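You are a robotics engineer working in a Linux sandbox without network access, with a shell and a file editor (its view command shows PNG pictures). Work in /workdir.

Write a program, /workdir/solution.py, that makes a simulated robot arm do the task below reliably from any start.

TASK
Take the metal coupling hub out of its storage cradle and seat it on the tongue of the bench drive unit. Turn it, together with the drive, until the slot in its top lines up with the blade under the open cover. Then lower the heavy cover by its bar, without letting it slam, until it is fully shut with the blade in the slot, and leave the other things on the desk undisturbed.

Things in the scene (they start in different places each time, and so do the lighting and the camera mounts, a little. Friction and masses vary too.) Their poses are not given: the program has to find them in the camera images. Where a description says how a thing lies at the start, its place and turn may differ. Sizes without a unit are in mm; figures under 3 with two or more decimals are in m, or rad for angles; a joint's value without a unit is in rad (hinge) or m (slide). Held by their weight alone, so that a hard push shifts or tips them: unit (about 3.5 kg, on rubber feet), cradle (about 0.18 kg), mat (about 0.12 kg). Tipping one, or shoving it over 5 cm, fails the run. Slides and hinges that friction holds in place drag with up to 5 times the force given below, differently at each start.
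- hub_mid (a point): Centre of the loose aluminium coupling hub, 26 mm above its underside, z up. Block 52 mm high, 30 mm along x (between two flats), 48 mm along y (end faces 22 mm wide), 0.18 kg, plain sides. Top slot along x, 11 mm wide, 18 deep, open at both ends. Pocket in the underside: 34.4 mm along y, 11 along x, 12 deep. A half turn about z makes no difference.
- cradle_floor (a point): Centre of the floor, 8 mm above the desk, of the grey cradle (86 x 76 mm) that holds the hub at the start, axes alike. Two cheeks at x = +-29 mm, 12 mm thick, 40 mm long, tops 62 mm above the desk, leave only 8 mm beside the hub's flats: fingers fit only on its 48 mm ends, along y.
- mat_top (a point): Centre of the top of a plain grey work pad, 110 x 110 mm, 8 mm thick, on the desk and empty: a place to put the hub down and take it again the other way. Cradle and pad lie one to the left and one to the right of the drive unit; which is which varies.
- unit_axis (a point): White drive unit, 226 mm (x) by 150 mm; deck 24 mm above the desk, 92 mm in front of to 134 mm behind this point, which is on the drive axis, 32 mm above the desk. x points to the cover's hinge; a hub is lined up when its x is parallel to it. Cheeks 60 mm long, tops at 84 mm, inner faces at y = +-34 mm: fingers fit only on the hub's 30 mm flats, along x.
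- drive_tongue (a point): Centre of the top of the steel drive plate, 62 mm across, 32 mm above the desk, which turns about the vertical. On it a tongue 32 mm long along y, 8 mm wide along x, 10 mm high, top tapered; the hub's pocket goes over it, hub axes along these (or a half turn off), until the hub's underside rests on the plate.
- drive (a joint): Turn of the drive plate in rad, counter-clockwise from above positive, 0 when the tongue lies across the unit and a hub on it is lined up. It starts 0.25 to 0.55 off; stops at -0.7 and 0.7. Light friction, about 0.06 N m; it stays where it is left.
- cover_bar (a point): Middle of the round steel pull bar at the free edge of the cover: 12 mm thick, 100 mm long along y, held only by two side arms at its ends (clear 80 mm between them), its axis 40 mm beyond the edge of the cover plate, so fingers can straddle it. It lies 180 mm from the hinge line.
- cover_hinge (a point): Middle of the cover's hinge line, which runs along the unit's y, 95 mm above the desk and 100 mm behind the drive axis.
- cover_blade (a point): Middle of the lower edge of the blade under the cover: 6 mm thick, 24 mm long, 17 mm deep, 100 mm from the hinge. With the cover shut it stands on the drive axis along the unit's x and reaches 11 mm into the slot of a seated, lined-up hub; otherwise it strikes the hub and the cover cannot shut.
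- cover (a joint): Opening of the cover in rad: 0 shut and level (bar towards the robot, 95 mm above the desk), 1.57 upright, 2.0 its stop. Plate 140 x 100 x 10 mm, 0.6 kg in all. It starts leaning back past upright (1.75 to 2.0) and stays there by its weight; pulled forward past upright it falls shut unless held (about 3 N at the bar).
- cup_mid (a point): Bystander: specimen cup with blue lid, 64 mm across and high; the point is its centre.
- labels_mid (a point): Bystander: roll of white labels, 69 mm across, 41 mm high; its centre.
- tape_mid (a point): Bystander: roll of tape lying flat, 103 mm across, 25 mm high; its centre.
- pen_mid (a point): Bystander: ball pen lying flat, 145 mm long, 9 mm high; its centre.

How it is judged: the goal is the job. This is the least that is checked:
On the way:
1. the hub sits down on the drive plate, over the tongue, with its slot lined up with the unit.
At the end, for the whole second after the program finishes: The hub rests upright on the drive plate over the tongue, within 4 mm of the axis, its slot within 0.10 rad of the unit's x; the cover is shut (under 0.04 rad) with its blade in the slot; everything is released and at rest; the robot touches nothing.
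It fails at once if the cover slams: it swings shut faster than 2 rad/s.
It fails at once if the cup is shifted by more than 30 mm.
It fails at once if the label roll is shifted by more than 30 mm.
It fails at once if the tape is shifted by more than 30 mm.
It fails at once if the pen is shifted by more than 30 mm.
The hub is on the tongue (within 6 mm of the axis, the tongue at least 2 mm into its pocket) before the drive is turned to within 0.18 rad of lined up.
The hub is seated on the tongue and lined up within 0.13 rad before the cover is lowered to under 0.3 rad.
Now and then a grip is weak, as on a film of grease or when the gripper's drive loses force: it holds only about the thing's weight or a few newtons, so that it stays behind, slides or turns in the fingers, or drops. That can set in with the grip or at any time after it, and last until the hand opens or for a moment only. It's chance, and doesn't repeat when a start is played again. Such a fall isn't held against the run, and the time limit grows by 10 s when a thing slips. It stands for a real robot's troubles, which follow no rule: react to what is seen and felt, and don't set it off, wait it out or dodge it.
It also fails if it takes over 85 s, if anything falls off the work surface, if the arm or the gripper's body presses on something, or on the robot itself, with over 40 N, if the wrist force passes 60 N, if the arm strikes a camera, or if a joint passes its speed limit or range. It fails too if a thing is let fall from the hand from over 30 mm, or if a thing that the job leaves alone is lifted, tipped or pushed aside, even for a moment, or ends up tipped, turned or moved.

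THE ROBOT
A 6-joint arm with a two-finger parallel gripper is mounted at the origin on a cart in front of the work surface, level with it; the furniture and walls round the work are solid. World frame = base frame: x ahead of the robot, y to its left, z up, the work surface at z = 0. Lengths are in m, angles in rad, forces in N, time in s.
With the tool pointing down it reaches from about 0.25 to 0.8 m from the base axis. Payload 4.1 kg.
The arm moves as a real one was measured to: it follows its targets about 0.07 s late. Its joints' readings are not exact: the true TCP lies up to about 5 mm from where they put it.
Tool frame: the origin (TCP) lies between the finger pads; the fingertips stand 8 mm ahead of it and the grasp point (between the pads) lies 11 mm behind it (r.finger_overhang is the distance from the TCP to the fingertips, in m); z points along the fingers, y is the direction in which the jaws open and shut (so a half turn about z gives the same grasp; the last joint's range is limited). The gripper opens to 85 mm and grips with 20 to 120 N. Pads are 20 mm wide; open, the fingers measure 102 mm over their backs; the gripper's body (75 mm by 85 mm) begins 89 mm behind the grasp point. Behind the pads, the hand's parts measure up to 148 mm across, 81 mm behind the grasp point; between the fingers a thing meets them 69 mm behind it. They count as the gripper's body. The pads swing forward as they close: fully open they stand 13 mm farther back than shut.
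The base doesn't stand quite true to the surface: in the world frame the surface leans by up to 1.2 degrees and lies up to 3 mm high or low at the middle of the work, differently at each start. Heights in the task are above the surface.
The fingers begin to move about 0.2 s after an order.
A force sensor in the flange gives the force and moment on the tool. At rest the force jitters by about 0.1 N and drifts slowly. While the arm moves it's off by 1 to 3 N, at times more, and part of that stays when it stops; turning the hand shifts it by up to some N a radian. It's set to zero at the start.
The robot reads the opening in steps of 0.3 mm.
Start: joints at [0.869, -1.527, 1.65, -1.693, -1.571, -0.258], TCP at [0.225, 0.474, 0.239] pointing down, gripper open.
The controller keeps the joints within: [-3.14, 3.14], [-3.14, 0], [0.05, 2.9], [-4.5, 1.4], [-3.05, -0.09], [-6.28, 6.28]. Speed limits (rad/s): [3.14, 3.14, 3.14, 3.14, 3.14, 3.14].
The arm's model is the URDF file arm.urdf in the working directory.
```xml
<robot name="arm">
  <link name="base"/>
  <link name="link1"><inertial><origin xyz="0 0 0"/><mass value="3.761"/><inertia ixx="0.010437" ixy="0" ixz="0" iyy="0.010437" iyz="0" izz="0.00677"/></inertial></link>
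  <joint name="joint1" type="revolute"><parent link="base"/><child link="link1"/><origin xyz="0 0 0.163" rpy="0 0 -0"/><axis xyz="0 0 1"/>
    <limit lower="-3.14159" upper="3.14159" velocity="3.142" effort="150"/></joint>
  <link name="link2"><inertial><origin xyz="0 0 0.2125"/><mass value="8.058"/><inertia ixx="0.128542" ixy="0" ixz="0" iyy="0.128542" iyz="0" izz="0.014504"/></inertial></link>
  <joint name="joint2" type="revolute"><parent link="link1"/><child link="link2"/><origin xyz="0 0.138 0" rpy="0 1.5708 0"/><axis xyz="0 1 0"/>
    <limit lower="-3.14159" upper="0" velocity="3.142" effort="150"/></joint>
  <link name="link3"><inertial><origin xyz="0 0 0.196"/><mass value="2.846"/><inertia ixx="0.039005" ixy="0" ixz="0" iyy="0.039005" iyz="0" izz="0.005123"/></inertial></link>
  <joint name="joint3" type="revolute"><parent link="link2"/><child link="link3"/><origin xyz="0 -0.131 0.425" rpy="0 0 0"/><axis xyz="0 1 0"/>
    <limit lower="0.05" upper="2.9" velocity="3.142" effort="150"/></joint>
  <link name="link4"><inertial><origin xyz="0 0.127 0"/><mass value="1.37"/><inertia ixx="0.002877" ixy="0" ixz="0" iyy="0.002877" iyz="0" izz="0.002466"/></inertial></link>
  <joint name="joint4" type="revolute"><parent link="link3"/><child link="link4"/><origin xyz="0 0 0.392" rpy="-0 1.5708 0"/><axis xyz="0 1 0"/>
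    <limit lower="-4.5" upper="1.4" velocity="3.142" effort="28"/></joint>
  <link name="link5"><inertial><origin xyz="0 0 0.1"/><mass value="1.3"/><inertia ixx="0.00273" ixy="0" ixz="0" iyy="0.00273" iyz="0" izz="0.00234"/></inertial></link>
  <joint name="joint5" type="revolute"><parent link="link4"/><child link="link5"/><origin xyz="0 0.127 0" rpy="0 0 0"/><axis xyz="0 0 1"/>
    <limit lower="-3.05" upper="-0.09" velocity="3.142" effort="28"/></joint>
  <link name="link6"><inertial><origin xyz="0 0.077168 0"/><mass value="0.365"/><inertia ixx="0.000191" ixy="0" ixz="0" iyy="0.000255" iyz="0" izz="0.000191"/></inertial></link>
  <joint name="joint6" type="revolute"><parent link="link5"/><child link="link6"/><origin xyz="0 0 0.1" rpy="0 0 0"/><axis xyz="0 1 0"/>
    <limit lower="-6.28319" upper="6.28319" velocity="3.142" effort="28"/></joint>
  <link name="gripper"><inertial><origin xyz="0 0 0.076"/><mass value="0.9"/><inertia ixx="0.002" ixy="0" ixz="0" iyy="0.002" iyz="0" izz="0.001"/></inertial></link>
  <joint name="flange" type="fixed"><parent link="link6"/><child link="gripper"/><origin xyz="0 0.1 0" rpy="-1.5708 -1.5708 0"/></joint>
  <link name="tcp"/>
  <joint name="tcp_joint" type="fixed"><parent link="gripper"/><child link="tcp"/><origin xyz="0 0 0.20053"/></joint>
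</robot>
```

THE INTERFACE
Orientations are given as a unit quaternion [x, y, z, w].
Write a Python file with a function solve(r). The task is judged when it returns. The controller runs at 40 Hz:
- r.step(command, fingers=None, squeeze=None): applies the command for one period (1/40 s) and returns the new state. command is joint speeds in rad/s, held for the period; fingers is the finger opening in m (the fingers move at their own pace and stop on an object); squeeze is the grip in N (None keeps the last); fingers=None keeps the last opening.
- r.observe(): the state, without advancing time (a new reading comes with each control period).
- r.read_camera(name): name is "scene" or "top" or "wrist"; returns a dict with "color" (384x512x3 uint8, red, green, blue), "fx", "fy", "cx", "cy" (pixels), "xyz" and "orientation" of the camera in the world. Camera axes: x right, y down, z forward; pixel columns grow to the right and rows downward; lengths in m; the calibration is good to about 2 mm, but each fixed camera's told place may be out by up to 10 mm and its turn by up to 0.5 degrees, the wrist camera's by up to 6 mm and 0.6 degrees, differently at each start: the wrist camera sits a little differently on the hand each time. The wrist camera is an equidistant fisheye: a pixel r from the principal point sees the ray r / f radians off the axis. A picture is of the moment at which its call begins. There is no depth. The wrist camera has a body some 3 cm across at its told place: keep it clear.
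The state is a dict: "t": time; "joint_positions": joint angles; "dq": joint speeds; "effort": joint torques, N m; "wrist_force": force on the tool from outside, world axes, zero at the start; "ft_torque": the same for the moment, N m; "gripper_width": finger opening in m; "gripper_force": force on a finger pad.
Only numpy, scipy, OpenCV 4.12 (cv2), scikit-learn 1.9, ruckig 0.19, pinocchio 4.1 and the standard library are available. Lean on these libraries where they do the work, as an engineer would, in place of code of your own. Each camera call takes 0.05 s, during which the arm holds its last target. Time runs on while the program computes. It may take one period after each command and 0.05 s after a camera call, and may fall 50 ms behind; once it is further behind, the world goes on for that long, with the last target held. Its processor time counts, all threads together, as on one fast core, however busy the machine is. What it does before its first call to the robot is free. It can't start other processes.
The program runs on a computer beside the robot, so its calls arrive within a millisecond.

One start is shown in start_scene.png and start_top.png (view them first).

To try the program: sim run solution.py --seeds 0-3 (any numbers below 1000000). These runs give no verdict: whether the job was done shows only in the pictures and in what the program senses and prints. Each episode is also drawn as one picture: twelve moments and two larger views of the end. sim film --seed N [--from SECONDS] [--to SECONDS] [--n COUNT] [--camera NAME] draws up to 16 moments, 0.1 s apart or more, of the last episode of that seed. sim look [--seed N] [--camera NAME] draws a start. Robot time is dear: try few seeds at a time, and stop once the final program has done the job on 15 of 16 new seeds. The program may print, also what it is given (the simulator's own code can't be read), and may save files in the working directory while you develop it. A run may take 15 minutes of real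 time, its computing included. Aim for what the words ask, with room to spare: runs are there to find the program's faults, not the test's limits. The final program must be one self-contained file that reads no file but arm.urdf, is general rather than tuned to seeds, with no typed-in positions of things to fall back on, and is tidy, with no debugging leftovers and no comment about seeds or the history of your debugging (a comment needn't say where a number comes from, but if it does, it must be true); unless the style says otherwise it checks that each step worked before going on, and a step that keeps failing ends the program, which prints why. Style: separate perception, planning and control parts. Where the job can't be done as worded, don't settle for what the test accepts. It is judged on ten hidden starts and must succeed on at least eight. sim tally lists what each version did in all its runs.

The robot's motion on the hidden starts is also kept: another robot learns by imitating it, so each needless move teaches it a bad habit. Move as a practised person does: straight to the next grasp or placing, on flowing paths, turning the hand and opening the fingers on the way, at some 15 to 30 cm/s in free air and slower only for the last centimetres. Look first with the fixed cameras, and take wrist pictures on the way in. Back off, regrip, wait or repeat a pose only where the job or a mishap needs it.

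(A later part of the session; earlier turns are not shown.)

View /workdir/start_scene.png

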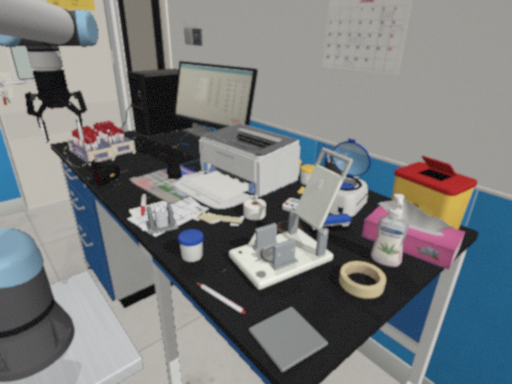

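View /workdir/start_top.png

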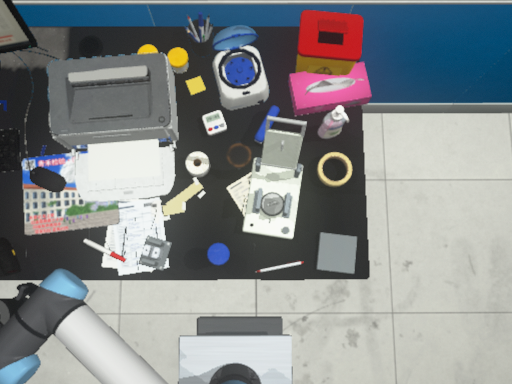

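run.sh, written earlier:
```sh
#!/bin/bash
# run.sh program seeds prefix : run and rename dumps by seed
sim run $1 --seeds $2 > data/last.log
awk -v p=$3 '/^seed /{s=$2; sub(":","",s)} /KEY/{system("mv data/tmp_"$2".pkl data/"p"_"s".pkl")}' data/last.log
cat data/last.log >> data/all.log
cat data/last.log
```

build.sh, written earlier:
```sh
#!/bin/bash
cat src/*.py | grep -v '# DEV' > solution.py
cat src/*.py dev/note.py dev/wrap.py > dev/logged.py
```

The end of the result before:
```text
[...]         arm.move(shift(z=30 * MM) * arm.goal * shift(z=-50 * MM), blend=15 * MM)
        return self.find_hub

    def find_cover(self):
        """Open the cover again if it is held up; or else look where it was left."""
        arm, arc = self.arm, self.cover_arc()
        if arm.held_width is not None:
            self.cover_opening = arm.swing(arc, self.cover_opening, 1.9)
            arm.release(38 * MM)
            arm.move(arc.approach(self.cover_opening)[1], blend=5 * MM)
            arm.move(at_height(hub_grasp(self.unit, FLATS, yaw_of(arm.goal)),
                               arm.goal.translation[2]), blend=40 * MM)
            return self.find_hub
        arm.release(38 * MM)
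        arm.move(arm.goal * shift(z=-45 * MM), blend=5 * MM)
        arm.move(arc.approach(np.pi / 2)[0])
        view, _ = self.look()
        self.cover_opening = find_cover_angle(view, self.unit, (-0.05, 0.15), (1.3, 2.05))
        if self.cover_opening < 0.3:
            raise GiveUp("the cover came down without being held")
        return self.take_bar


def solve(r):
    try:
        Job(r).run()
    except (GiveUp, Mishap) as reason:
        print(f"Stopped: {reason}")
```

```bash
cd /workdir; PYTHONPATH=dev python3 - <<'E'
from ed import Ed
with Ed('1_perception.py') as e:
    e.sub("        nearest = [view.nearest_edges(placed(edges, pose_at(change)), reach) for view, edges in seen]\n","        pose = pose_at(change)\n        nearest = [view.nearest_edges(placed(edges, pose), reach) for view, edges in seen]\n")
    e.sub("# How far a guess may be off, along and about its axes.","# Spreads: how far a guess may be off, along and about its axes.")
with Ed('2_planning.py') as e:
    e.sub('''            grasp = grasp * turn("y", lean) * shift(z=past_middle - fingertip_reach(HUB_SIZE[across]))
''','''            reach = fingertip_reach(HUB_SIZE[across])
            grasp = grasp * turn("y", lean) * shift(z=past_middle - reach)
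''')
    e.sub("abs(z) < 4 * MM","abs(z) < 5 * MM")
    e.sub('''        boxes = hand_shape(HUB_SIZE[across] + FINGER_ROOM).boxes
        lattice = np.array(list(product(np.linspace(0, 1, 4), repeat=3)))
        points = np.vstack([box[:, 0] + lattice * np.ptp(box, axis=1) for box in boxes])
        points = np.vstack([points - (0, 0, back * MM) for back in (-6, 20, 45)])
''','''        points = swept_by_hand(HUB_SIZE[across] + FINGER_ROOM)
''')
    e.sub("def grasp_from_above",'''def swept_by_hand(opening):
    """Points, in the tool frame, that fill the hand along the last of its way in."""
    lattice = np.array(list(product(np.linspace(0, 1, 4), repeat=3)))
    points = np.vstack([box[:, 0] + lattice * np.ptp(box, axis=1)
                        for box in hand_shape(opening).boxes])
    return np.vstack([points - (0, 0, back * MM) for back in (-6, 20, 45)])


def grasp_from_above''')
    e.sub('''        for self.last_lean in np.arange(0.65, 0.25, -0.05):
''','''        for lean in np.arange(0.65, 0.25, -0.05):
            self.last_lean = lean
''')
with Ed('3_control.py') as e:
    e.between("            if drag - usual >","        return opening",'''            extra = np.interp(opening, (0.04, 0.1, 0.3), (4.0, 7.0, 12.0))
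            if drag > (usual + extra if sense < 0 else CRASH_FORCE):
                lag = (self.goal.translation - self.pose.translation) @ onward
                self.stop_here()
                return opening - sense * lag / BAR_REACH
            if self.grip_strength > 0.75:       # a weak grip gives way by itself
                for axis, gain in zip(arc.bar(opening).rotation.T, (0.3 * MM, 0.7 * MM)):
                    self.give_way(axis * (axis @ self.felt), gain)
''')
    e.sub('''["joint_positions"])      # as''','''["joint_positions"])       # as''')
    e.sub("WARY_SPEED, WARY_FORCE = 0.04, 20.0     # sinking speed and force limit once the grip has faltered\n","WARY_FORCE = 20.0                   # force limit once the grip has faltered\nWARY_SPEED = 0.04                   # sinking speed once the grip has faltered\n")
with Ed('4_job.py') as e:
    e.sub("SHUT = 0.035                    #","SHUT = 0.035                        #")
    e.sub('''        for pose in sorted(search_poses(self.unit, spot),
                           key=lambda pose: np.linalg.norm(pose.translation - arm.goal.translation)):
''','''        for pose in search_poses(self.unit, spot, arm.goal):
''')
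    e.sub('''        tipped = grasp * turn("z", np.pi) * self.held
        put = resting(self.mat.translation, pin.SE3(tipped.rotation, np.zeros(3))) * self.held.inverse()
''','''        tipped = pin.SE3((grasp * turn("z", np.pi) * self.held).rotation, np.zeros(3))
        put = resting(self.mat.translation, tipped) * self.held.inverse()
''')
    e.sub("1.9)\n            arm.release",'''1.9)
            if self.cover_opening < 1.7:
                raise Mishap("the cover does not open again")
            arm.release''')
    e.sub(", 3.5)",", 4.5)")
    e.sub("        for x, y in ((0, 0), (0, 1)","        # Straight down; if it lands on the tongue, again a little to each side.\n        for x, y in ((0, 0), (0, 1)")
with Ed('2_planning.py') as e:
    e.between("def search_poses","def route(",'''def search_poses(unit, spot, hand):
    """Two hand poses, clear of the cover, from which the camera looks down on a spot;
    the one nearer to the hand first."""
    x, y, _ = level(unit).actInv(spot)
    poses = [pointing_down(level(unit) * shift(min(x - 80 * MM, 0), y + side, 0.13), 0)
             for side in (45 * MM, -45 * MM)]
    return sorted(poses, key=lambda pose: np.linalg.norm(pose.translation - hand.translation))


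''')
E
dev/build.sh; awk 'length>100{print FILENAME": "FNR": "length}' solution.py
awk '/^seed 14: ran \(22.01/,/KEY/' data/all.log | grep arc
cat > dev/marg.py <<'E'
import pickle,numpy as np,sys
for s in sys.argv[1:]:
    L=pickle.load(open(f'data/run_{s}.pkl','rb'));t=np.array([x[1]['t'] for x in L['trace']]);F=np.array([x[1]['wrist_force'][2] for x in L['trace']])
    for i in range(1,len(F)):F[i]=(F[i]+F[i-1])/2
    i=np.searchsorted(t,L['pics'][3][2]['t'])+12;print(s,(F[i:i+22]).round(1))
E
python3 dev/marg.py 100 101 102 103 104 105 | tr -d '\n' | sed 's/]/]\n/g'
sed -i "s/gripper_width'\]+.006/gripper_width'\]+(.006 if delay in(1.2,1.5) else .02)/; s/_H\['t'\]+.3:/_H['t']+(.3 if delay in(1.2,1.5) else .16):/" dev/hook.py
python3 dev/drop.py 7:2:1.75 8:1:1.2 17:1:0.9 | grep -v -e STEP -e ' held ' -e 'on mat' -e ' lined' | sed -E 's/(fallen \[[^ ]+ +[^ ]+)[^]]*/\1/' | cut -c1-200
(cat dev/logged.py; tail -11 dev/forced_block.py | sed -n '/test only/,$p') > dev/fb.py; mv dev/fb.py dev/forced_block.py
dev/run.sh dev/forced_block.py 2 block | grep -v -e locate -e ' held ' -e ' arc ' | cut -c1-200 | sed '3,16d'
```

```text
    16.41 arc 1.982 [-2.263 -0.853  3.064] [0.034 0.008 0.048] 9.541 32.545
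    16.81 arc 1.696 [-5.136  0.251  3.139] [0.054 0.002 0.137] 9.541 32.369
    17.21 arc 1.34 [-8.691  1.279  4.564] [-0.027  0.082  0.926] 9.541 32.174
    17.61 arc 0.985 [-5.627  0.55   2.291] [-0.222  0.171  1.36 ] 9.541 32.752
    18.01 arc 0.629 [-1.939 -0.025  2.879] [-0.393  0.206  1.532] 9.541 32.916
    18.41 arc 0.273 [-1.205 -1.851  1.156] [-0.462  0.189  1.562] 9.541 33.871
    18.81 arc 0.046 [-0.574 -2.167  1.001] [-0.479  0.163  1.564] 9.541 34.627
    19.21 arc 0.017 [-1.833 -2.266  1.639] [-0.501  0.087  1.565] 9.541 34.833
    19.61 arc -0.01 [-1.726 -1.569  1.843] [-0.523  0.044  1.565] 9.541 34.923
100 [-0.8 -0.8 -0.9 -1.2 -1.2 -1.5 -1.8 -2.3 -2.3 -2.  -1.8 -1.7 -1.5 -1.3 -1.1 -1.1 -1.1 -1.2  4.2  9.4  8.5  5.3]
101 [-1.2 -1.5 -1.8 -1.7 -1.7 -1.6 -1.9 -2.  -2.1 -2.3 -2.4 -2.2 -2.  -1.7 -1.3 -1.2 -1.2 -1.1 -1.3 -1.3 -1.2 -1.4]
102 [-1.9 -1.9 -1.8 -2.2 -2.4 -2.6 -2.3 -2.4 -2.2 -2.3 -2.6 -2.3 -2.2 -1.9 -1.7 -1.5 -1.3 -1.5 -1.6 -1.3 -1.2 -1.1]
103 [-1.1 -1.5 -1.9 -1.8 -2.  -2.  -2.1 -2.4 -2.4 -2.  -1.8 -1.8 -1.9 -1.9 -1.8 -1.7 -1.6 -1.6 -1.6 -1.5 -1.6 -1.4]
104 [-1.4 -1.8 -2.1 -2.  -2.3 -2.5 -2.5 -2.4 -2.2 -2.2 -2.  -2.  -1.8 -1.6 -1.3 -1.1 -1.  -0.9 -1.  -1.3 -1.4 -1.4]
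105 [-1.7 -1.5 -1.8 -2.  -2.1 -2.3 -2.3 -2.4 -2.  -1.9 -1.8 -1.8 -1.6 -1.5 -1.4 -1.5 -1.6 -1.6 -1.7 -1.9 -2.  -1.8]
seed 7: ran (29.46 s, 2.26 s of it while the program computed)
  peaks (forces smoothed over 0.04 s; joint_speed as a share of its limit): {'wrist_N': 17.44, 'joint_speed': 0.64}
    0.00 cover 1.885 0.773 0.634
    4.82 grip 44.744 81.729 [-0.536 -0.38   9.318]
    10.49 grip 25.991 79.712 [-0.752 -0.182  8.851]
    11.89 drive 0.48 12.045 2.627 1.0
    seat: the grip was lost
    15.02 fallen [0.683 0.655] <[447.4  63.7  34.8] mm [ 26.   2. 400.] mrad> [0.003 0.025 1.   ]
    15.02 grasp 0.007 <[447.5  63.1  68.2] mm [-2616.  1734.    -3.] mrad> 0.0
    19.63 grip 25.662 80.15 [-3.247  1.062 11.58 ]
    21.36 RELEASED <[-0.6 -1.5  1.8] mm [ 8. 11. 18.] mrad> 0.018
    23.01 cover 1.89 0.609 0.475
    23.96 grip 9.541 31.353 [0.438 0.277 1.835]
    27.18 SHUT -0.002 0.0 0.45
seed 8: ran (36.67 s, 22.42 s of it while the program computed)
  peaks (forces smoothed over 0.04 s; joint_speed as a share of its limit): {'wrist_N': 14.35, 'joint_speed': 0.27}
    0.00 cover 1.905 0.877 0.786
    3.31 grip 44.744 81.825 [-0.593  0.26   9.817]
    put_on_mat: the grip was lost
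    7.13 fallen [0.212 0.211] <[405.6 -63.6  95.2] mm [ 840. 1605. 1595.] mrad> [-0.04   0.999  0.016]
    7.13 fallen [0.387 0.384] <[431.6 184.8  31.4] mm [ 177. 1529.  343.] mrad> [-0.945  0.324  0.041]
    7.13 fallen [0.224 0.217] <[ 381.5 -333.9   -8. ] mm [1359. 1149. 1143.] mrad> [ 0.062  0.995 -0.074]
    find_hub: the hub is not plainly seen from here
    14.38 fallen [0.417 0.374] <[371.4 216.7  66.8] mm [1130. 1334. 1329.] mrad> [ 0.001  1.    -0.005]
    14.38 fallen [0.614 0.61] <[451.  474.8  26.2] mm [1080. 1125. 1437.] mrad> [0.074 0.981 0.177]
    14.38 fallen [0.616 0.612] <[430.7 -10.6  50. ] mm [1470. -651. -681.] mrad> [-0.018  1.     0.004]
    find_hub: the hub is not plainly seen from here
    21.82 fallen [0.418 0.405] <[388.6 -46.3  54.4] mm [ 846. 1784. 1637.] mrad> [ 0.008  0.996 -0.089]
    21.82 fallen [0.531 0.486] <[523.2 243.5  27.1] mm [-378. 2016. 2026.] mrad> [-0.36   0.933  0.005]
    21.82 fallen [0.321 0.319] <[395.8 -92.1  11.9] mm [ 1867.  -126. -2103.] mrad> [-0.95   0.278  0.14 ]
    find_hub: the hub is not plainly seen from here
    29.84 fallen [0.438 0.425] <[445.1 381.6  -2.3] mm [ 1486.   936. -1084.] mrad> [-0.957  0.283 -0.067]
    29.84 fallen [0.622 0.582] <[460.3 476.6  59.6] mm [ 937. 1508. 1047.] mrad> [-0.306  0.948 -0.091]
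    29.84 fallen [0.391 0.387] <[603.8  54.4  97.7] mm [1336.  175.  245.] mrad> [0.014 0.974 0.226]
    find_hub: the hub is not plainly seen from here
    Stopped: find_hub failed 4 times
seed 17: ran (88.13 s, 13.13 s of it while the program computed)
  peaks (forces smoothed over 0.04 s; joint_speed as a share of its limit): {'wrist_N': 16.77, 'joint_speed': 0.75}
    0.00 cover 1.755 0.788 0.666
    3.49 grip 44.744 81.041 [-0.849 -0.749 11.523]
    put_on_mat: the grip was lost
    6.99 fallen [0.239 0.213] <[502.3 -89.1  67.7] mm [  978. -1294. -1088.] mrad> [0.232 0.971 0.053]
    6.99 fallen [0.672 0.667] <[482.5 140.6  64.6] mm [-3102.  -428.     6.] mrad> [-0.002 -0.011 -1.   ]
    6.99 fallen [0.284 0.283] <[ 533.3 -263.8    3.1] mm [  843.   770. -1362.] mrad> [-0.862  0.065  0.503]
    find_hub: the hub is not plainly seen from here
    14.26 fallen [0.742 0.734] <[483.4 141.1  66. ] mm [-3083.  -417.    -5.] mrad> [ 0.007 -0.03  -1.   ]
    14.26 grasp 0.003 <[483.3 142.   36.9] mm [-3084.  -417.     6.] mrad> 1.0
    18.62 grip 44.744 80.286 [-1.256  0.259  9.361]
    27.39 grip 26.32 80.442 [-0.846 -0.201  3.814]
    34.62 fallen [0.699 0.686] <[ 553.2 -337.7   31.5] mm [ 461. 1922. 1933.] mrad> [-0.031  0.999  0.014]
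    34.62 grasp 0.01 <[ 565.7 -314.9   31.2] mm [2681. 1586.   24.] mrad> 0.0
    39.19 grip 25.991 79.717 [-0.13   0.468  7.728]
    48.74 grip 25.991 80.906 [-0.782 -0.781  4.26 ]
    tip_up: the grip was lost
    51.97 fallen [0.608 0.596] <[ 576.  -299.    30.3] mm [1450. -468. -318.] mrad> [0.113 0.992 0.056]
    51.97 grasp 0.009 <[ 563.4 -321.7   31.2] mm [2621. 1546.   88.] mrad> 0.0
    56.58 grip 26.32 79.13 [-1.468  1.015 10.014]
    62.91 grip 25.662 81.832 [-0.507 -0.492  5.345]
    69.98 fallen [0.802 0.801] <[ 568.  -313.8    6.9] mm [   9.  -46. -498.] mrad> [0.042 0.019 0.999]
    69.98 grasp 0.01 <[ 566.9 -313.7   32.3] mm [2669. 1587.   33.] mrad> 0.0
    74.63 grip 26.32 79.262 [-1.052  0.937  8.183]
    76.56 drive 0.43 17.339 3.166 1.0
    78.58 seat [ 0.767 -1.348 15.33 ] 1.0 <[ 0.3 -0.2  1.1] mm [ -4.  -2. 430.] mrad>
    80.23 RELEASED <[ 0.6 -0.1  0.7] mm [-11.   0.  -2.] mrad> -0.002
    81.88 cover 1.765 0.718 0.535
    82.83 grip 9.541 31.27 [-0.134 -0.043  0.993]
    85.81 SHUT 0.005 0.496 0.5
seed 7 drawn, picture: /workdir/pics/film_54_7.png
seed 8 drawn, picture: /workdir/pics/film_54_8.png
seed 17 drawn, picture: /workdir/pics/film_54_17.png
3 run
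seed 2: ran (48.64 s, 3.54 s of it while the program computed)
  peaks (forces smoothed over 0.04 s; joint_speed as a share of its limit): {'wrist_N': 18.11, 'joint_speed': 0.62}
    15.97 cover 1.845 0.663 0.513
    16.93 grip 9.541 31.216 [-0.182 -0.135  0.846]
    16.93 STEP lower_cover
    19.38 SHUT 0.062 4.383 0.6
    19.38 STEP find_cover
    23.30 STEP find_hub
    25.70 fallen [0.911 0.909 0.905 0.9   0.739 0.723 0.714 0.613 0.39  0.348 0.345 0.338 0.315 0.293 0.251 0.249 0.224 0.215 0.    0.   ] <[523.6 -35.6  33.4] mm [ 18.   7. 246.] mrad> [-0.004  0.019
    25.70 STEP pick_up
    25.70 grasp 0.008 <[523.9 -36.   66.7] mm [ 2475. -1930.    -4.] mrad> 0.0
    30.39 grip 25.333 80.463 [-1.331  0.668  8.284]
    30.39 STEP line_up
    line_up: the hub is not seen where it should be
    31.69 STEP find_hub
    find_hub: the grip was lost
    32.46 STEP find_hub
    34.86 fallen [0.922 0.92  0.725 0.713 0.575 0.557 0.48  0.375 0.317 0.304 0.29  0.245 0.245 0.244 0.23  0.208 0.205 0.169 0.    0.   ] <[524.  -35.1  33.2] mm [ 20.  -0. 215.] mrad> [0.002 0.02  1
    34.86 STEP pick_up
    34.86 grasp 0.008 <[524.  -35.6  66.6] mm [-2446.  1969.    -2.] mrad> 0.0
    39.02 grip 25.333 80.375 [-3.242  0.644  8.826]
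    39.02 STEP line_up
    40.27 lined <[-0.1  0.8  2.3] mm [ 9. 14.  1.] mrad>
    40.59 RELEASED <[-0.9  0.7  2.4] mm [ 9. 14. 10.] mrad> 0.01
    40.92 STEP take_bar
    42.24 cover 1.905 0.647 0.536
    43.19 grip 9.541 31.12 [-0.327  0.128  0.512]
    43.19 STEP lower_cover
    46.37 SHUT 0.003 8.82 0.6
    Done: the hub is seated and lined up, and the cover is shut.
    KEY 27094403
seed 2 drawn, picture: /workdir/pics/film_55_2.png
1 run
```

```bash
cd /workdir; python3 dev/tr.py data/block_2.pkl 4 30.3 32.4; python3 dev/tr.py data/drop_17.pkl 3 48.6 49.5; python3 - <<'E'
import pickle,cv2,numpy as np
A=pickle.load(open('data/drop_8.pkl','rb'))['pics'];B=pickle.load(open('data/drop_17.pkl','rb'))['pics'];C=pickle.load(open('data/block_2.pkl','rb'))['pics']
ims=[p[1]['color'][...,::-1] for p in A[3:9]+[B[3],B[5]]+[c for c in C if 31<c[2]['t']<32]]
cv2.imwrite('pics/s.png',np.vstack([np.hstack(ims[i:i+3]) for i in range(0,9,3)]))
E
```

View /workdir/pics/s.png

```text
30.32 [524.2 -36.1  67.1] -1.324 [-5.   0.8 16.4] [0.3  0.91 0.01] 26.0 67.0 0.0
30.42 [524.2 -36.1  67.4] -1.324 [-3.2  0.3  6.2] [0.04 0.05 0.01] 25.3 80.4 0.0
30.52 [524.2 -36.1  67.5] -1.327 [-2.2  0.2  3.8] [ 0.01 -0.28  0.  ] 25.3 80.4 0.0
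30.62 [523.8 -35.9  67.2] -1.350 [-3.4  0.3 -0.5] [ 0.04 -0.06  0.  ] 29.9 3.6 0.0
30.72 [523.9 -35.9  67.2] -1.412 [-2.9  0.   0.3] [ 0.02 -0.19  0.1 ] 30.3 4.9 0.0
30.82 [523.9 -35.8  67.2] -1.497 [-2.4 -0.5  0.5] [-0.   -0.1   0.13] 31.9 5.4 0.0
30.92 [524.  -35.7  67.1] -1.587 [-2.9 -0.6 -0.1] [-0.03  0.01  0.08] 34.5 2.3 0.0
31.02 [524.  -35.6  67.1] -1.675 [-2.6 -0.2  0. ] [-0.05  0.02  0.17] 36.5 5.4 0.0
31.12 [524.  -35.5  67.1] -1.745 [-2.7  0.1 -0.2] [-0.05  0.06  0.12] 39.2 3.8 0.0
31.22 [524.  -35.5  67.1] -1.778 [-3.   0.4 -0.2] [-0.06  0.06  0.12] 40.5 3.2 0.0
31.32 [524.  -35.5  67.1] -1.784 [-2.8  0.4 -0. ] [-0.05  0.05  0.14] 40.5 3.8 0.0
31.42 [524.  -35.5  67.1] -1.779 [-3.2  0.7  0.4] [-0.04  0.06  0.09] 40.5 3.0 0.0
31.52 [524.  -35.5  67.1] -1.756 [-2.7  0.7 -0.4] [-0.05  0.05  0.05] 40.1 1.8 0.0
31.62 [524.  -35.5  67.1] -1.732 [-2.9  0.5  0.3] [-0.04  0.02  0.11] 38.8 3.6 0.0
31.86 [524.  -35.5  67.2] -1.724 [-2.8  0.9  0.5] [-0.04  0.02  0.1 ] 38.5 3.7 0.0
31.96 [523.9 -35.5  67.6] -1.724 [-2.5  0.9 -1.2] [-0.03 -0.1   0.12] 38.5 3.8 0.0
32.06 [523.8 -35.4  72.5] -1.724 [-1.9  1.9 -2.2] [-0.   -0.23  0.11] 38.5 3.7 0.0
32.16 [523.7 -35.5  86.4] -1.724 [-2.9  1.5 -1.4] [-0.03 -0.07  0.12] 37.8 3.7 0.0
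32.26 [523.9 -35.5 108. ] -1.724 [-1.8 -0.1 -0.5] [-0.04 -0.05  0.  ] 19.4 0.0 0.0
32.36 [524.3 -35.6 129.2] -1.724 [-2.1  1.8  2.4] [-0.02 -0.04 -0.01] 0.3 0.0 0.0

48.62 [ 561.9 -318.    37.1] 1.057 [0.7 0.3 1.9] [-1.17  0.58  0.03] 35.2 0.0 0.0
48.69 [ 562.1 -318.1   37.5] 1.057 [-0.2  0.2  7.4] [-0.17  0.2   0.17] 26.0 81.2 0.0
48.77 [ 562.1 -318.2   37.5] 1.058 [ 0.1 -0.6  5.3] [-0.65  0.19 -0.04] 26.0 80.9 0.0
48.84 [ 562.  -318.1   37.7] 1.057 [ 0.6 -0.2  1.1] [-1.28  0.48 -0.09] 26.0 80.7 0.0
48.92 [ 561.7 -317.9   39.1] 1.056 [ 0.2  0.1 -0.8] [-1.49  0.81  0.05] 29.0 22.0 0.0
48.99 [ 561.7 -317.7   44.9] 1.056 [ 0.2  0.6 -0.4] [-1.37  0.74  0.07] 29.3 10.8 0.0
49.07 [ 561.8 -317.8   55.1] 1.056 [0.8 0.9 0.9] [-1.23  0.71  0.12] 29.3 7.2 0.0
49.14 [ 561.9 -317.9   67.2] 1.057 [0.  1.  2.8] [-1.13  0.56  0.02] 21.1 0.0 0.0
49.22 [ 562.  -318.1   77.9] 1.056 [0.5 0.4 2.2] [-1.07  0.53  0.05] 3.0 0.0 0.0
49.29 [ 562.1 -318.2   84. ] 1.047 [ 0.6 -0.2  2.1] [-1.06  0.53  0.02] 0.0 0.0 0.0
49.37 [ 562.  -318.1   85.8] 1.035 [-0.1  0.   2.2] [-1.13  0.56  0.01] 0.0 0.0 0.0
49.44 [ 562.  -318.1   86. ] 1.030 [0.6 0.6 1.7] [-1.16  0.58  0.05] 0.0 0.0 0.03
```

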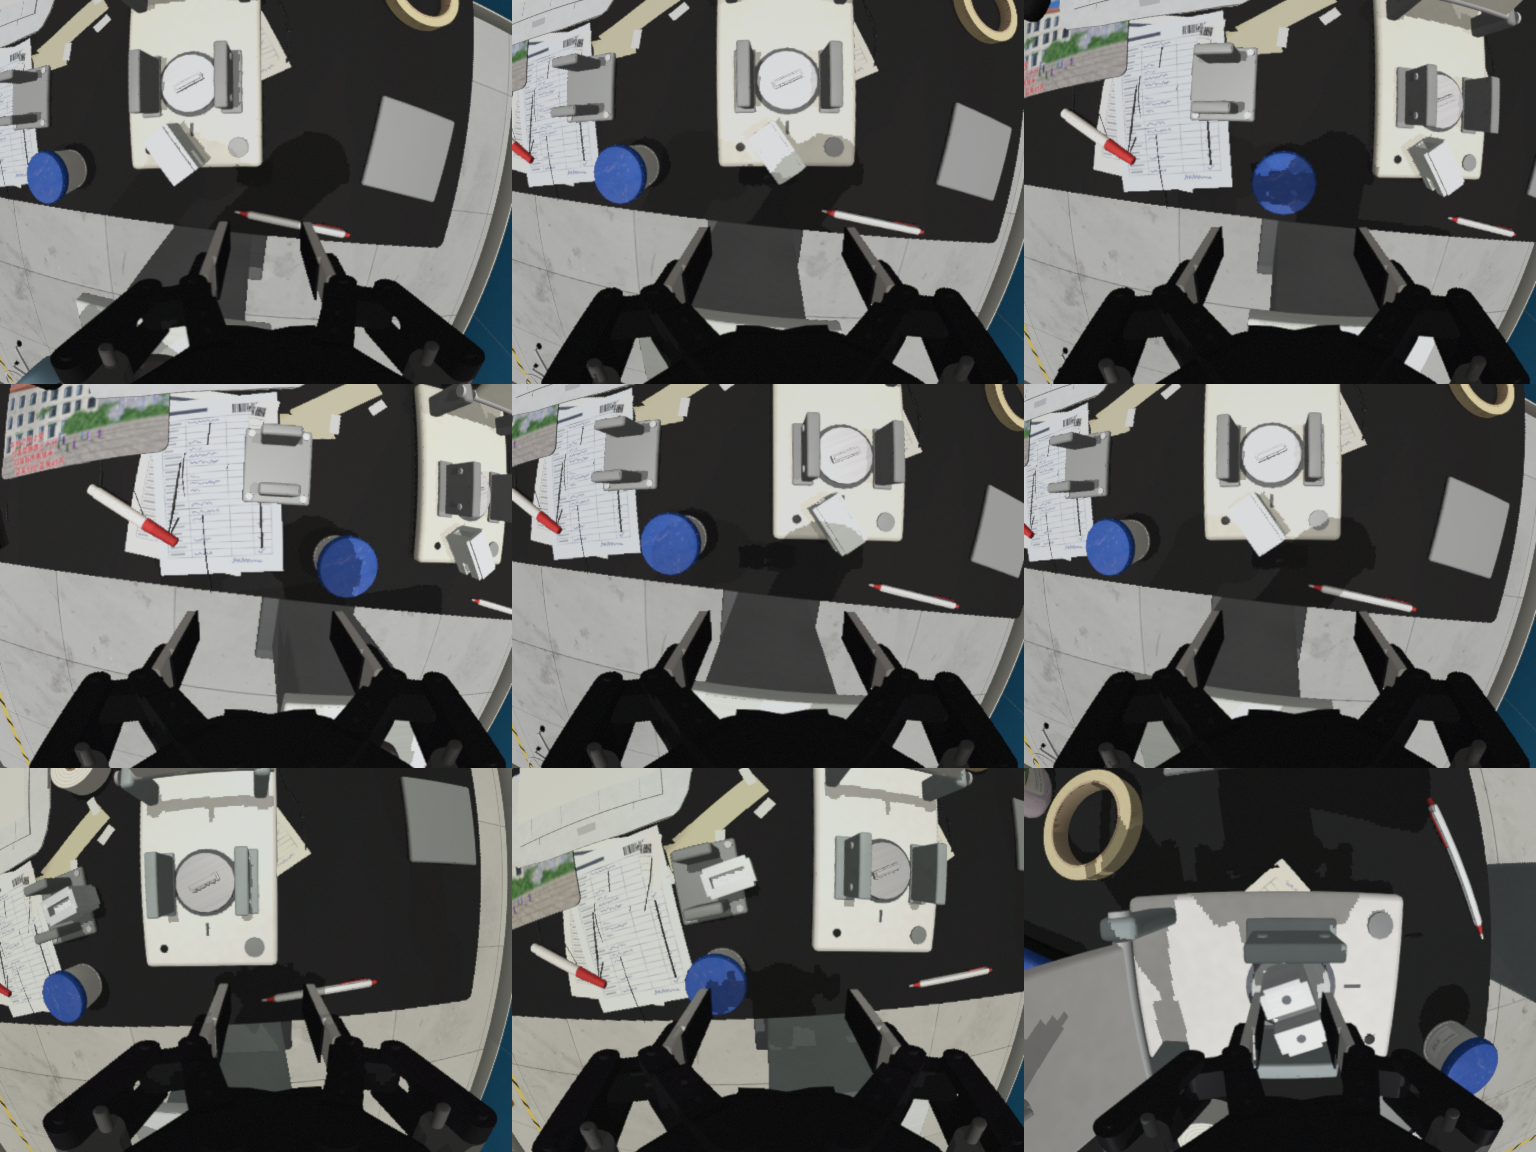

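```bash
cd /workdir; PYTHONPATH=dev python3 - <<'E'
from ed import Ed
with Ed('1_perception.py') as e:
    e.sub('''def search(view, shape, guesses, span, cell, screens=()):
    """Slide each guessed pose sideways by up to span; return its best match of edges."""
''','''def score_maps(view, shape, guesses, slide, cell, screens):
    """For each guessed pose, how well its edges match when slid by whole cells in x and y."""
''')
    e.sub("    slide = np.ceil(np.broadcast_to(span, 2) / cell).astype(int)\n","")
    e.sub("    matches = []\n    for guess, edges in zip(guesses, outlines):","    for edges in outlines:")
    e.between("        _, score, _, peak =","def agreement",'''        yield cv2.matchTemplate(field, template, cv2.TM_CCORR)


def search(views, shape, guesses, span, cell, screens=()):
    """Slide each guessed pose sideways by up to span; return its best match of edges."""
    slide = np.ceil(np.broadcast_to(span, 2) / cell).astype(int)
    maps = zip(*(score_maps(view, shape, guesses, slide, cell, screens) for view in views))
    matches = []
    for guess, scores in zip(guesses, maps):
        _, score, _, peak = cv2.minMaxLoc(np.mean(scores, axis=0))
        matches.append(Match(shift(*(peak - slide) * cell) * guess, score))
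    return matches


''')
    e.sub("search(view, ","search([view], ")
    e.between("def find_fallen_hub","def find_bystanders",'''def find_fallen_hub(views, spot, unit, cradle):
    """The hub anywhere round a spot on the desk, on any face, from two pictures."""
    fixtures = [(UNIT, unit), (CRADLE, cradle)]
    faces = [(turn("x", 0), np.pi / 2), (turn("x", np.pi), np.pi / 2),
             (turn("x", np.pi / 2), np.pi), (turn("y", np.pi / 2), np.pi)]
    attitudes = [turn("z", yaw) * face for face, limit in faces
                 for yaw in np.arange(-limit, limit, np.pi / 14)]

    def sunk(hub):
        points = placed(FALLEN_HUB.edges[::2], hub)[:, :3]
        return -min(shape.distance(pose, points) for shape, pose in fixtures)

    def settle(guess):
        match = refine(views, FALLEN_HUB, guess, TUMBLED, fixtures, reaches=(4, 2.5, 1.5))
        if sunk(match.pose) > 4 * MM:
            return Match(match.pose, 0.0)
        return Match(match.pose, match.score * agreement(views, FALLEN_HUB, match.pose, fixtures))

    fits = []
    near_unit = np.linalg.norm(spot - unit.translation) < 0.2
    for height in (4 * MM, 27 * MM) if near_unit else (4 * MM,):      # desk or mat; deck or plate
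        guesses = [resting(spot + (0, 0, height), attitude) for attitude in attitudes]
        rough = ranked(search(views, FALLEN_HUB, guesses, 0.11, 2 * MM))
        fits += [settle(match.pose) for match in [m for m in rough if sunk(m.pose) < 5 * MM][:5]]
    if best(fits).score < 0.65:     # it may lean on something
        fits += [settle(match.pose * about_middle(turn(axis, lean)))
                 for match in ranked(fits)[:2] for axis in "xyz" for lean in (-0.3, 0.3)]
    note("fallen", [m.score for m in ranked(fits)][:6], best(fits).pose.act(HUB_MIDDLE) * 1e3, best(fits).pose.rotation[2])  # DEV
    return best(fits)


'''.replace("    fits = []\n","    fits = [Match(shift(*spot), 0.0)]\n"))
    e.sub("def agreement(views, shape, pose):","def agreement(views, shape, pose, screens):");e.sub("view.visible_edges(shape, pose))]","view.visible_edges(shape, pose, screens))]")
with Ed('3_control.py') as e:
    e.between("    def twist","    def swing",'''    def twist(self, frame, angle):
        """Turn about the frame's z axis, giving way to whatever guides the held thing;
        say if the grip stayed firm enough for it."""
        self.start(frame * turn("z", angle) * frame.inverse() * self.goal, NEAR_SPEED, 0.9)
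        while self.strokes:
            self.tick()
            if self.grip_strength < 0.25:
                self.brake()
                return False
            self.give_way(self.felt)
        return True

''')
with Ed('4_job.py') as e:
    e.sub('''            arm.twist(self.unit, angle + 0.06 * np.sign(angle))
            arm.twist(self.unit, -0.06 * np.sign(angle))
''','''            further = 0.06 * np.sign(angle)
            if not (arm.twist(self.unit, angle + further) and arm.twist(self.unit, -further)):
                self.let_go(50 * MM)
                raise Mishap("the grip is too weak to turn the hub")
''')
    e.between("    def find_hub","    def pick_up",'''    def find_hub(self):
        """Start afresh from the mat if the hub is still held; or else see if it has stayed
        where it last stood."""
        arm = self.arm
        if arm.held_width is not None:
            arm.move(at_height(arm.goal, CARRY_HEIGHT + GRIP_DEPTH), blend=5 * MM)
            return self.put_on_mat
        stood = self.hub
        if self.held is not None:
            self.hub, self.held = arm.lost_at * self.held, None
        arm.release(max(arm.opening + 4 * MM, 54 * MM))
        if is_upright(stood):
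            fixtures = [(UNIT, self.unit), (CRADLE, self.cradle)]
            hub = locate(self.look()[0], HUB, level(stood), 15 * MM, 0.35, fixtures, STANDING)
            if hub.score > 0.78:
                self.hub = hub.pose
                return self.pick_up
        return self.search_desk

    def search_desk(self):
        """Look down from two sides on where the hub fell."""
        arm = self.arm
        spot = at_height(self.hub, self.unit.translation[2] - PLATE_HEIGHT).translation
        views = []
        for pose in search_poses(self.unit, spot, arm.goal):
            self.lift_over_to(pose, 30 * MM)
            arm.fingers = 85 * MM
            arm.run_on()
            views.append(self.look()[0])
        if np.linalg.norm(spot - self.unit.translation) < 0.15:
            self.unit = best(find_unit(view, self.unit) for view in views).sure("unit", 0.5)
        hub = find_fallen_hub(views, spot, self.unit, self.cradle)
        if hub.score < 0.45:
            # Try further along the way between cradle and mat, and look again from there.
            ends = sorted(pose.translation[1] for pose in (self.cradle, self.mat))
            places = [np.array([spot[0], np.clip(spot[1] + y, *ends), spot[2]])
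                      for y in (0.18, -0.18)]
            self.hub = best(find_fallen_hub(views, place, self.unit, self.cradle)
                            for place in places).pose
            raise Mishap("the hub is not plainly seen from here")
        self.hub = hub.pose
        return self.pick_up

''')
    e.sub('''        arm.follow(route(self.unit, arm.goal, grasp * shift(z=-90 * MM)), 20 * MM)
        arm.move(grasp * shift(z=-45 * MM), NEAR_SPEED, 3 * MM)
''','''        hand = grasp.inverse() * arm.goal
        if np.linalg.norm(hand.translation) > 12 * MM or np.trace(hand.rotation) < 2.8:
            if hand.translation[2] > -45 * MM:
                arm.move(shift(z=45 * MM) * arm.goal, blend=10 * MM)
            arm.follow(route(self.unit, arm.goal, grasp * shift(z=-80 * MM)), 20 * MM)
            arm.move(grasp * shift(z=-40 * MM), NEAR_SPEED, 3 * MM)
''')
    e.sub("        preferred_yaw = (yaw_of(self.unit) + self.seating_yaw) / 2\n","        preferred_yaw = (yaw_of(self.unit) + self.seating_yaw) / 2\n        if np.linalg.norm((arm.goal.translation - self.hub.translation)[:2]) < 30 * MM:\n            preferred_yaw = yaw_of(arm.goal)\n")
E
dev/build.sh; cat > dev/t6.py <<'E'
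exec(open('src/0_head.py').read()+open('src/1_perception.py').read()+open('src/2_planning.py').read()+open('dev/note.py').read())
import sys,pickle,time
K=Kinematics();_n=note
for s,ts in(('drop_8',(7.13,14.38,21.82,29.84)),('drop_17',(6.99,14.26,34.62,51.97)),('drop_7',(15.02,)),('drop_5',(12.87,19.99,41.6)),('drop_2',(8.16,26.83)),('drop_3',(9.64,17.33)),('drop_0',(7.97,)),('block_2',(25.7,))):
    P=pickle.load(open(f'data/{s}.pkl','rb'))['pics'];note=lambda*a:0
    u,c,m=find_layout(View(P[0][1],told_pose(P[0][1])));M=calibrate_mount(P[1][1],K.forward(P[1][2]['joint_positions']).inverse()*told_pose(P[1][1]))
    def vw(p):
        T=K.forward(p[2]['joint_positions']);return View(p[1],T*M,True,[(hand_shape(p[2]['gripper_width']),T)])
    C=level(locate(vw(P[2]),FULL_CRADLE,c,.035,.2).pose);u=shift(*(C.translation-c.translation)[:2])*u
    for t in ts:
        i=np.argmin([abs(p[2]['t']-t) for p in P]);V=[vw(p) for p in P[i-1:i+1]];note=lambda*a:0
        U=find_unit(V[0],u);U=U.pose if U.score>.6 else u
        note=_n;t0=time.process_time();print(s,t,end=' ');find_fallen_hub(V,(V[0].eye+V[1].eye)/2*[1,1,0],U,C);print('      cpu %.1f'%(time.process_time()-t0))
E
OMP_NUM_THREADS=1 python3 dev/t6.py | paste - -
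```

```text
drop_8 7.13 0.00 fallen [0.364 0.329 0.26  0.256 0.256 0.229] [407.868 -29.745  48.78 ] [0.007 1.    0.018]	      cpu 1.7
drop_8 14.38 0.00 fallen [0.45  0.437 0.431 0.42  0.402 0.359] [396.94  215.466  22.9  ] [ 0.313  0.95  -0.006]	      cpu 1.1
drop_8 21.82 0.00 fallen [0.485 0.452 0.41  0.357 0.351 0.34 ] [407.71  -29.082  50.498] [ 0.048  0.995 -0.088]	      cpu 1.6
drop_8 29.84 0.00 fallen [0.354 0.318 0.313 0.288 0.275 0.268] [529.838 251.056   6.683] [-0.985 -0.037 -0.17 ]	      cpu 0.9
drop_17 6.99 0.00 fallen [0.127 0.117 0.116 0.08  0.076 0.075] [571.622  -9.158  71.971] [ 0.031  0.968 -0.249]	      cpu 1.5
drop_17 14.26 0.00 fallen [0.715 0.714 0.693 0.661 0.38  0.356] [483.337 141.902  40.046] [ 0.006 -0.028 -1.   ]	      cpu 1.4
drop_17 34.62 0.00 fallen [0.675 0.612 0.507 0.459 0.357 0.   ] [ 566.162 -315.015   31.714] [-0.051  0.998  0.021]	      cpu 0.7
drop_17 51.97 0.00 fallen [0.596 0.565 0.56  0.523 0.439 0.43 ] [ 563.479 -321.445   31.779] [0.112 0.993 0.047]	      cpu 0.9
drop_7 15.02 0.00 fallen [0.712 0.696 0.238 0.182 0.161 0.132] [448.077  63.997  61.002] [0.008 0.031 0.999]	      cpu 1.5
drop_5 12.87 0.00 fallen [0.198 0.182 0.175 0.167 0.162 0.143] [539.651 -69.001  46.863] [ 0.021 -0.035 -0.999]	      cpu 1.7
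drop_5 19.99 0.00 fallen [0.547 0.524 0.444 0.44  0.414 0.398] [ 500.646 -250.575   30.803] [ 0.007  0.996 -0.085]	      cpu 0.9
drop_5 41.6 0.00 fallen [0.885 0.884 0.53  0.433 0.274 0.   ] [ 529.126 -290.192   30.101] [0.05  0.015 0.999]	      cpu 0.7
drop_2 8.16 0.00 fallen [0.906 0.889 0.62  0.619 0.583 0.579] [ 617.019 -166.885   26.53 ] [ 0.024  0.046 -0.999]	      cpu 1.6
drop_2 26.83 0.00 fallen [0.704 0.683 0.433 0.416 0.273 0.   ] [461.153 159.912  26.997] [-0.999  0.046  0.017]	      cpu 0.7
drop_3 9.64 0.00 fallen [0.634 0.585 0.564 0.478 0.464 0.455] [461.119  78.857  22.341] [-0.125  0.987  0.097]	      cpu 0.9
drop_3 17.33 0.00 fallen [0.676 0.672 0.652 0.594 0.577 0.556] [464.669  84.12   25.037] [-0.001  1.     0.005]	      cpu 1.5
drop_0 7.97 0.00 fallen [0.895 0.865 0.518 0.463 0.443 0.428] [ 549.06  -323.411   35.611] [ 0.022 -0.015  1.   ]	      cpu 1.5
block_2 25.7 0.00 fallen [0.898 0.841 0.496 0.304 0.214 0.172] [523.856 -35.931  59.364] [-0.005  0.019  1.   ]	      cpu 1.5
```

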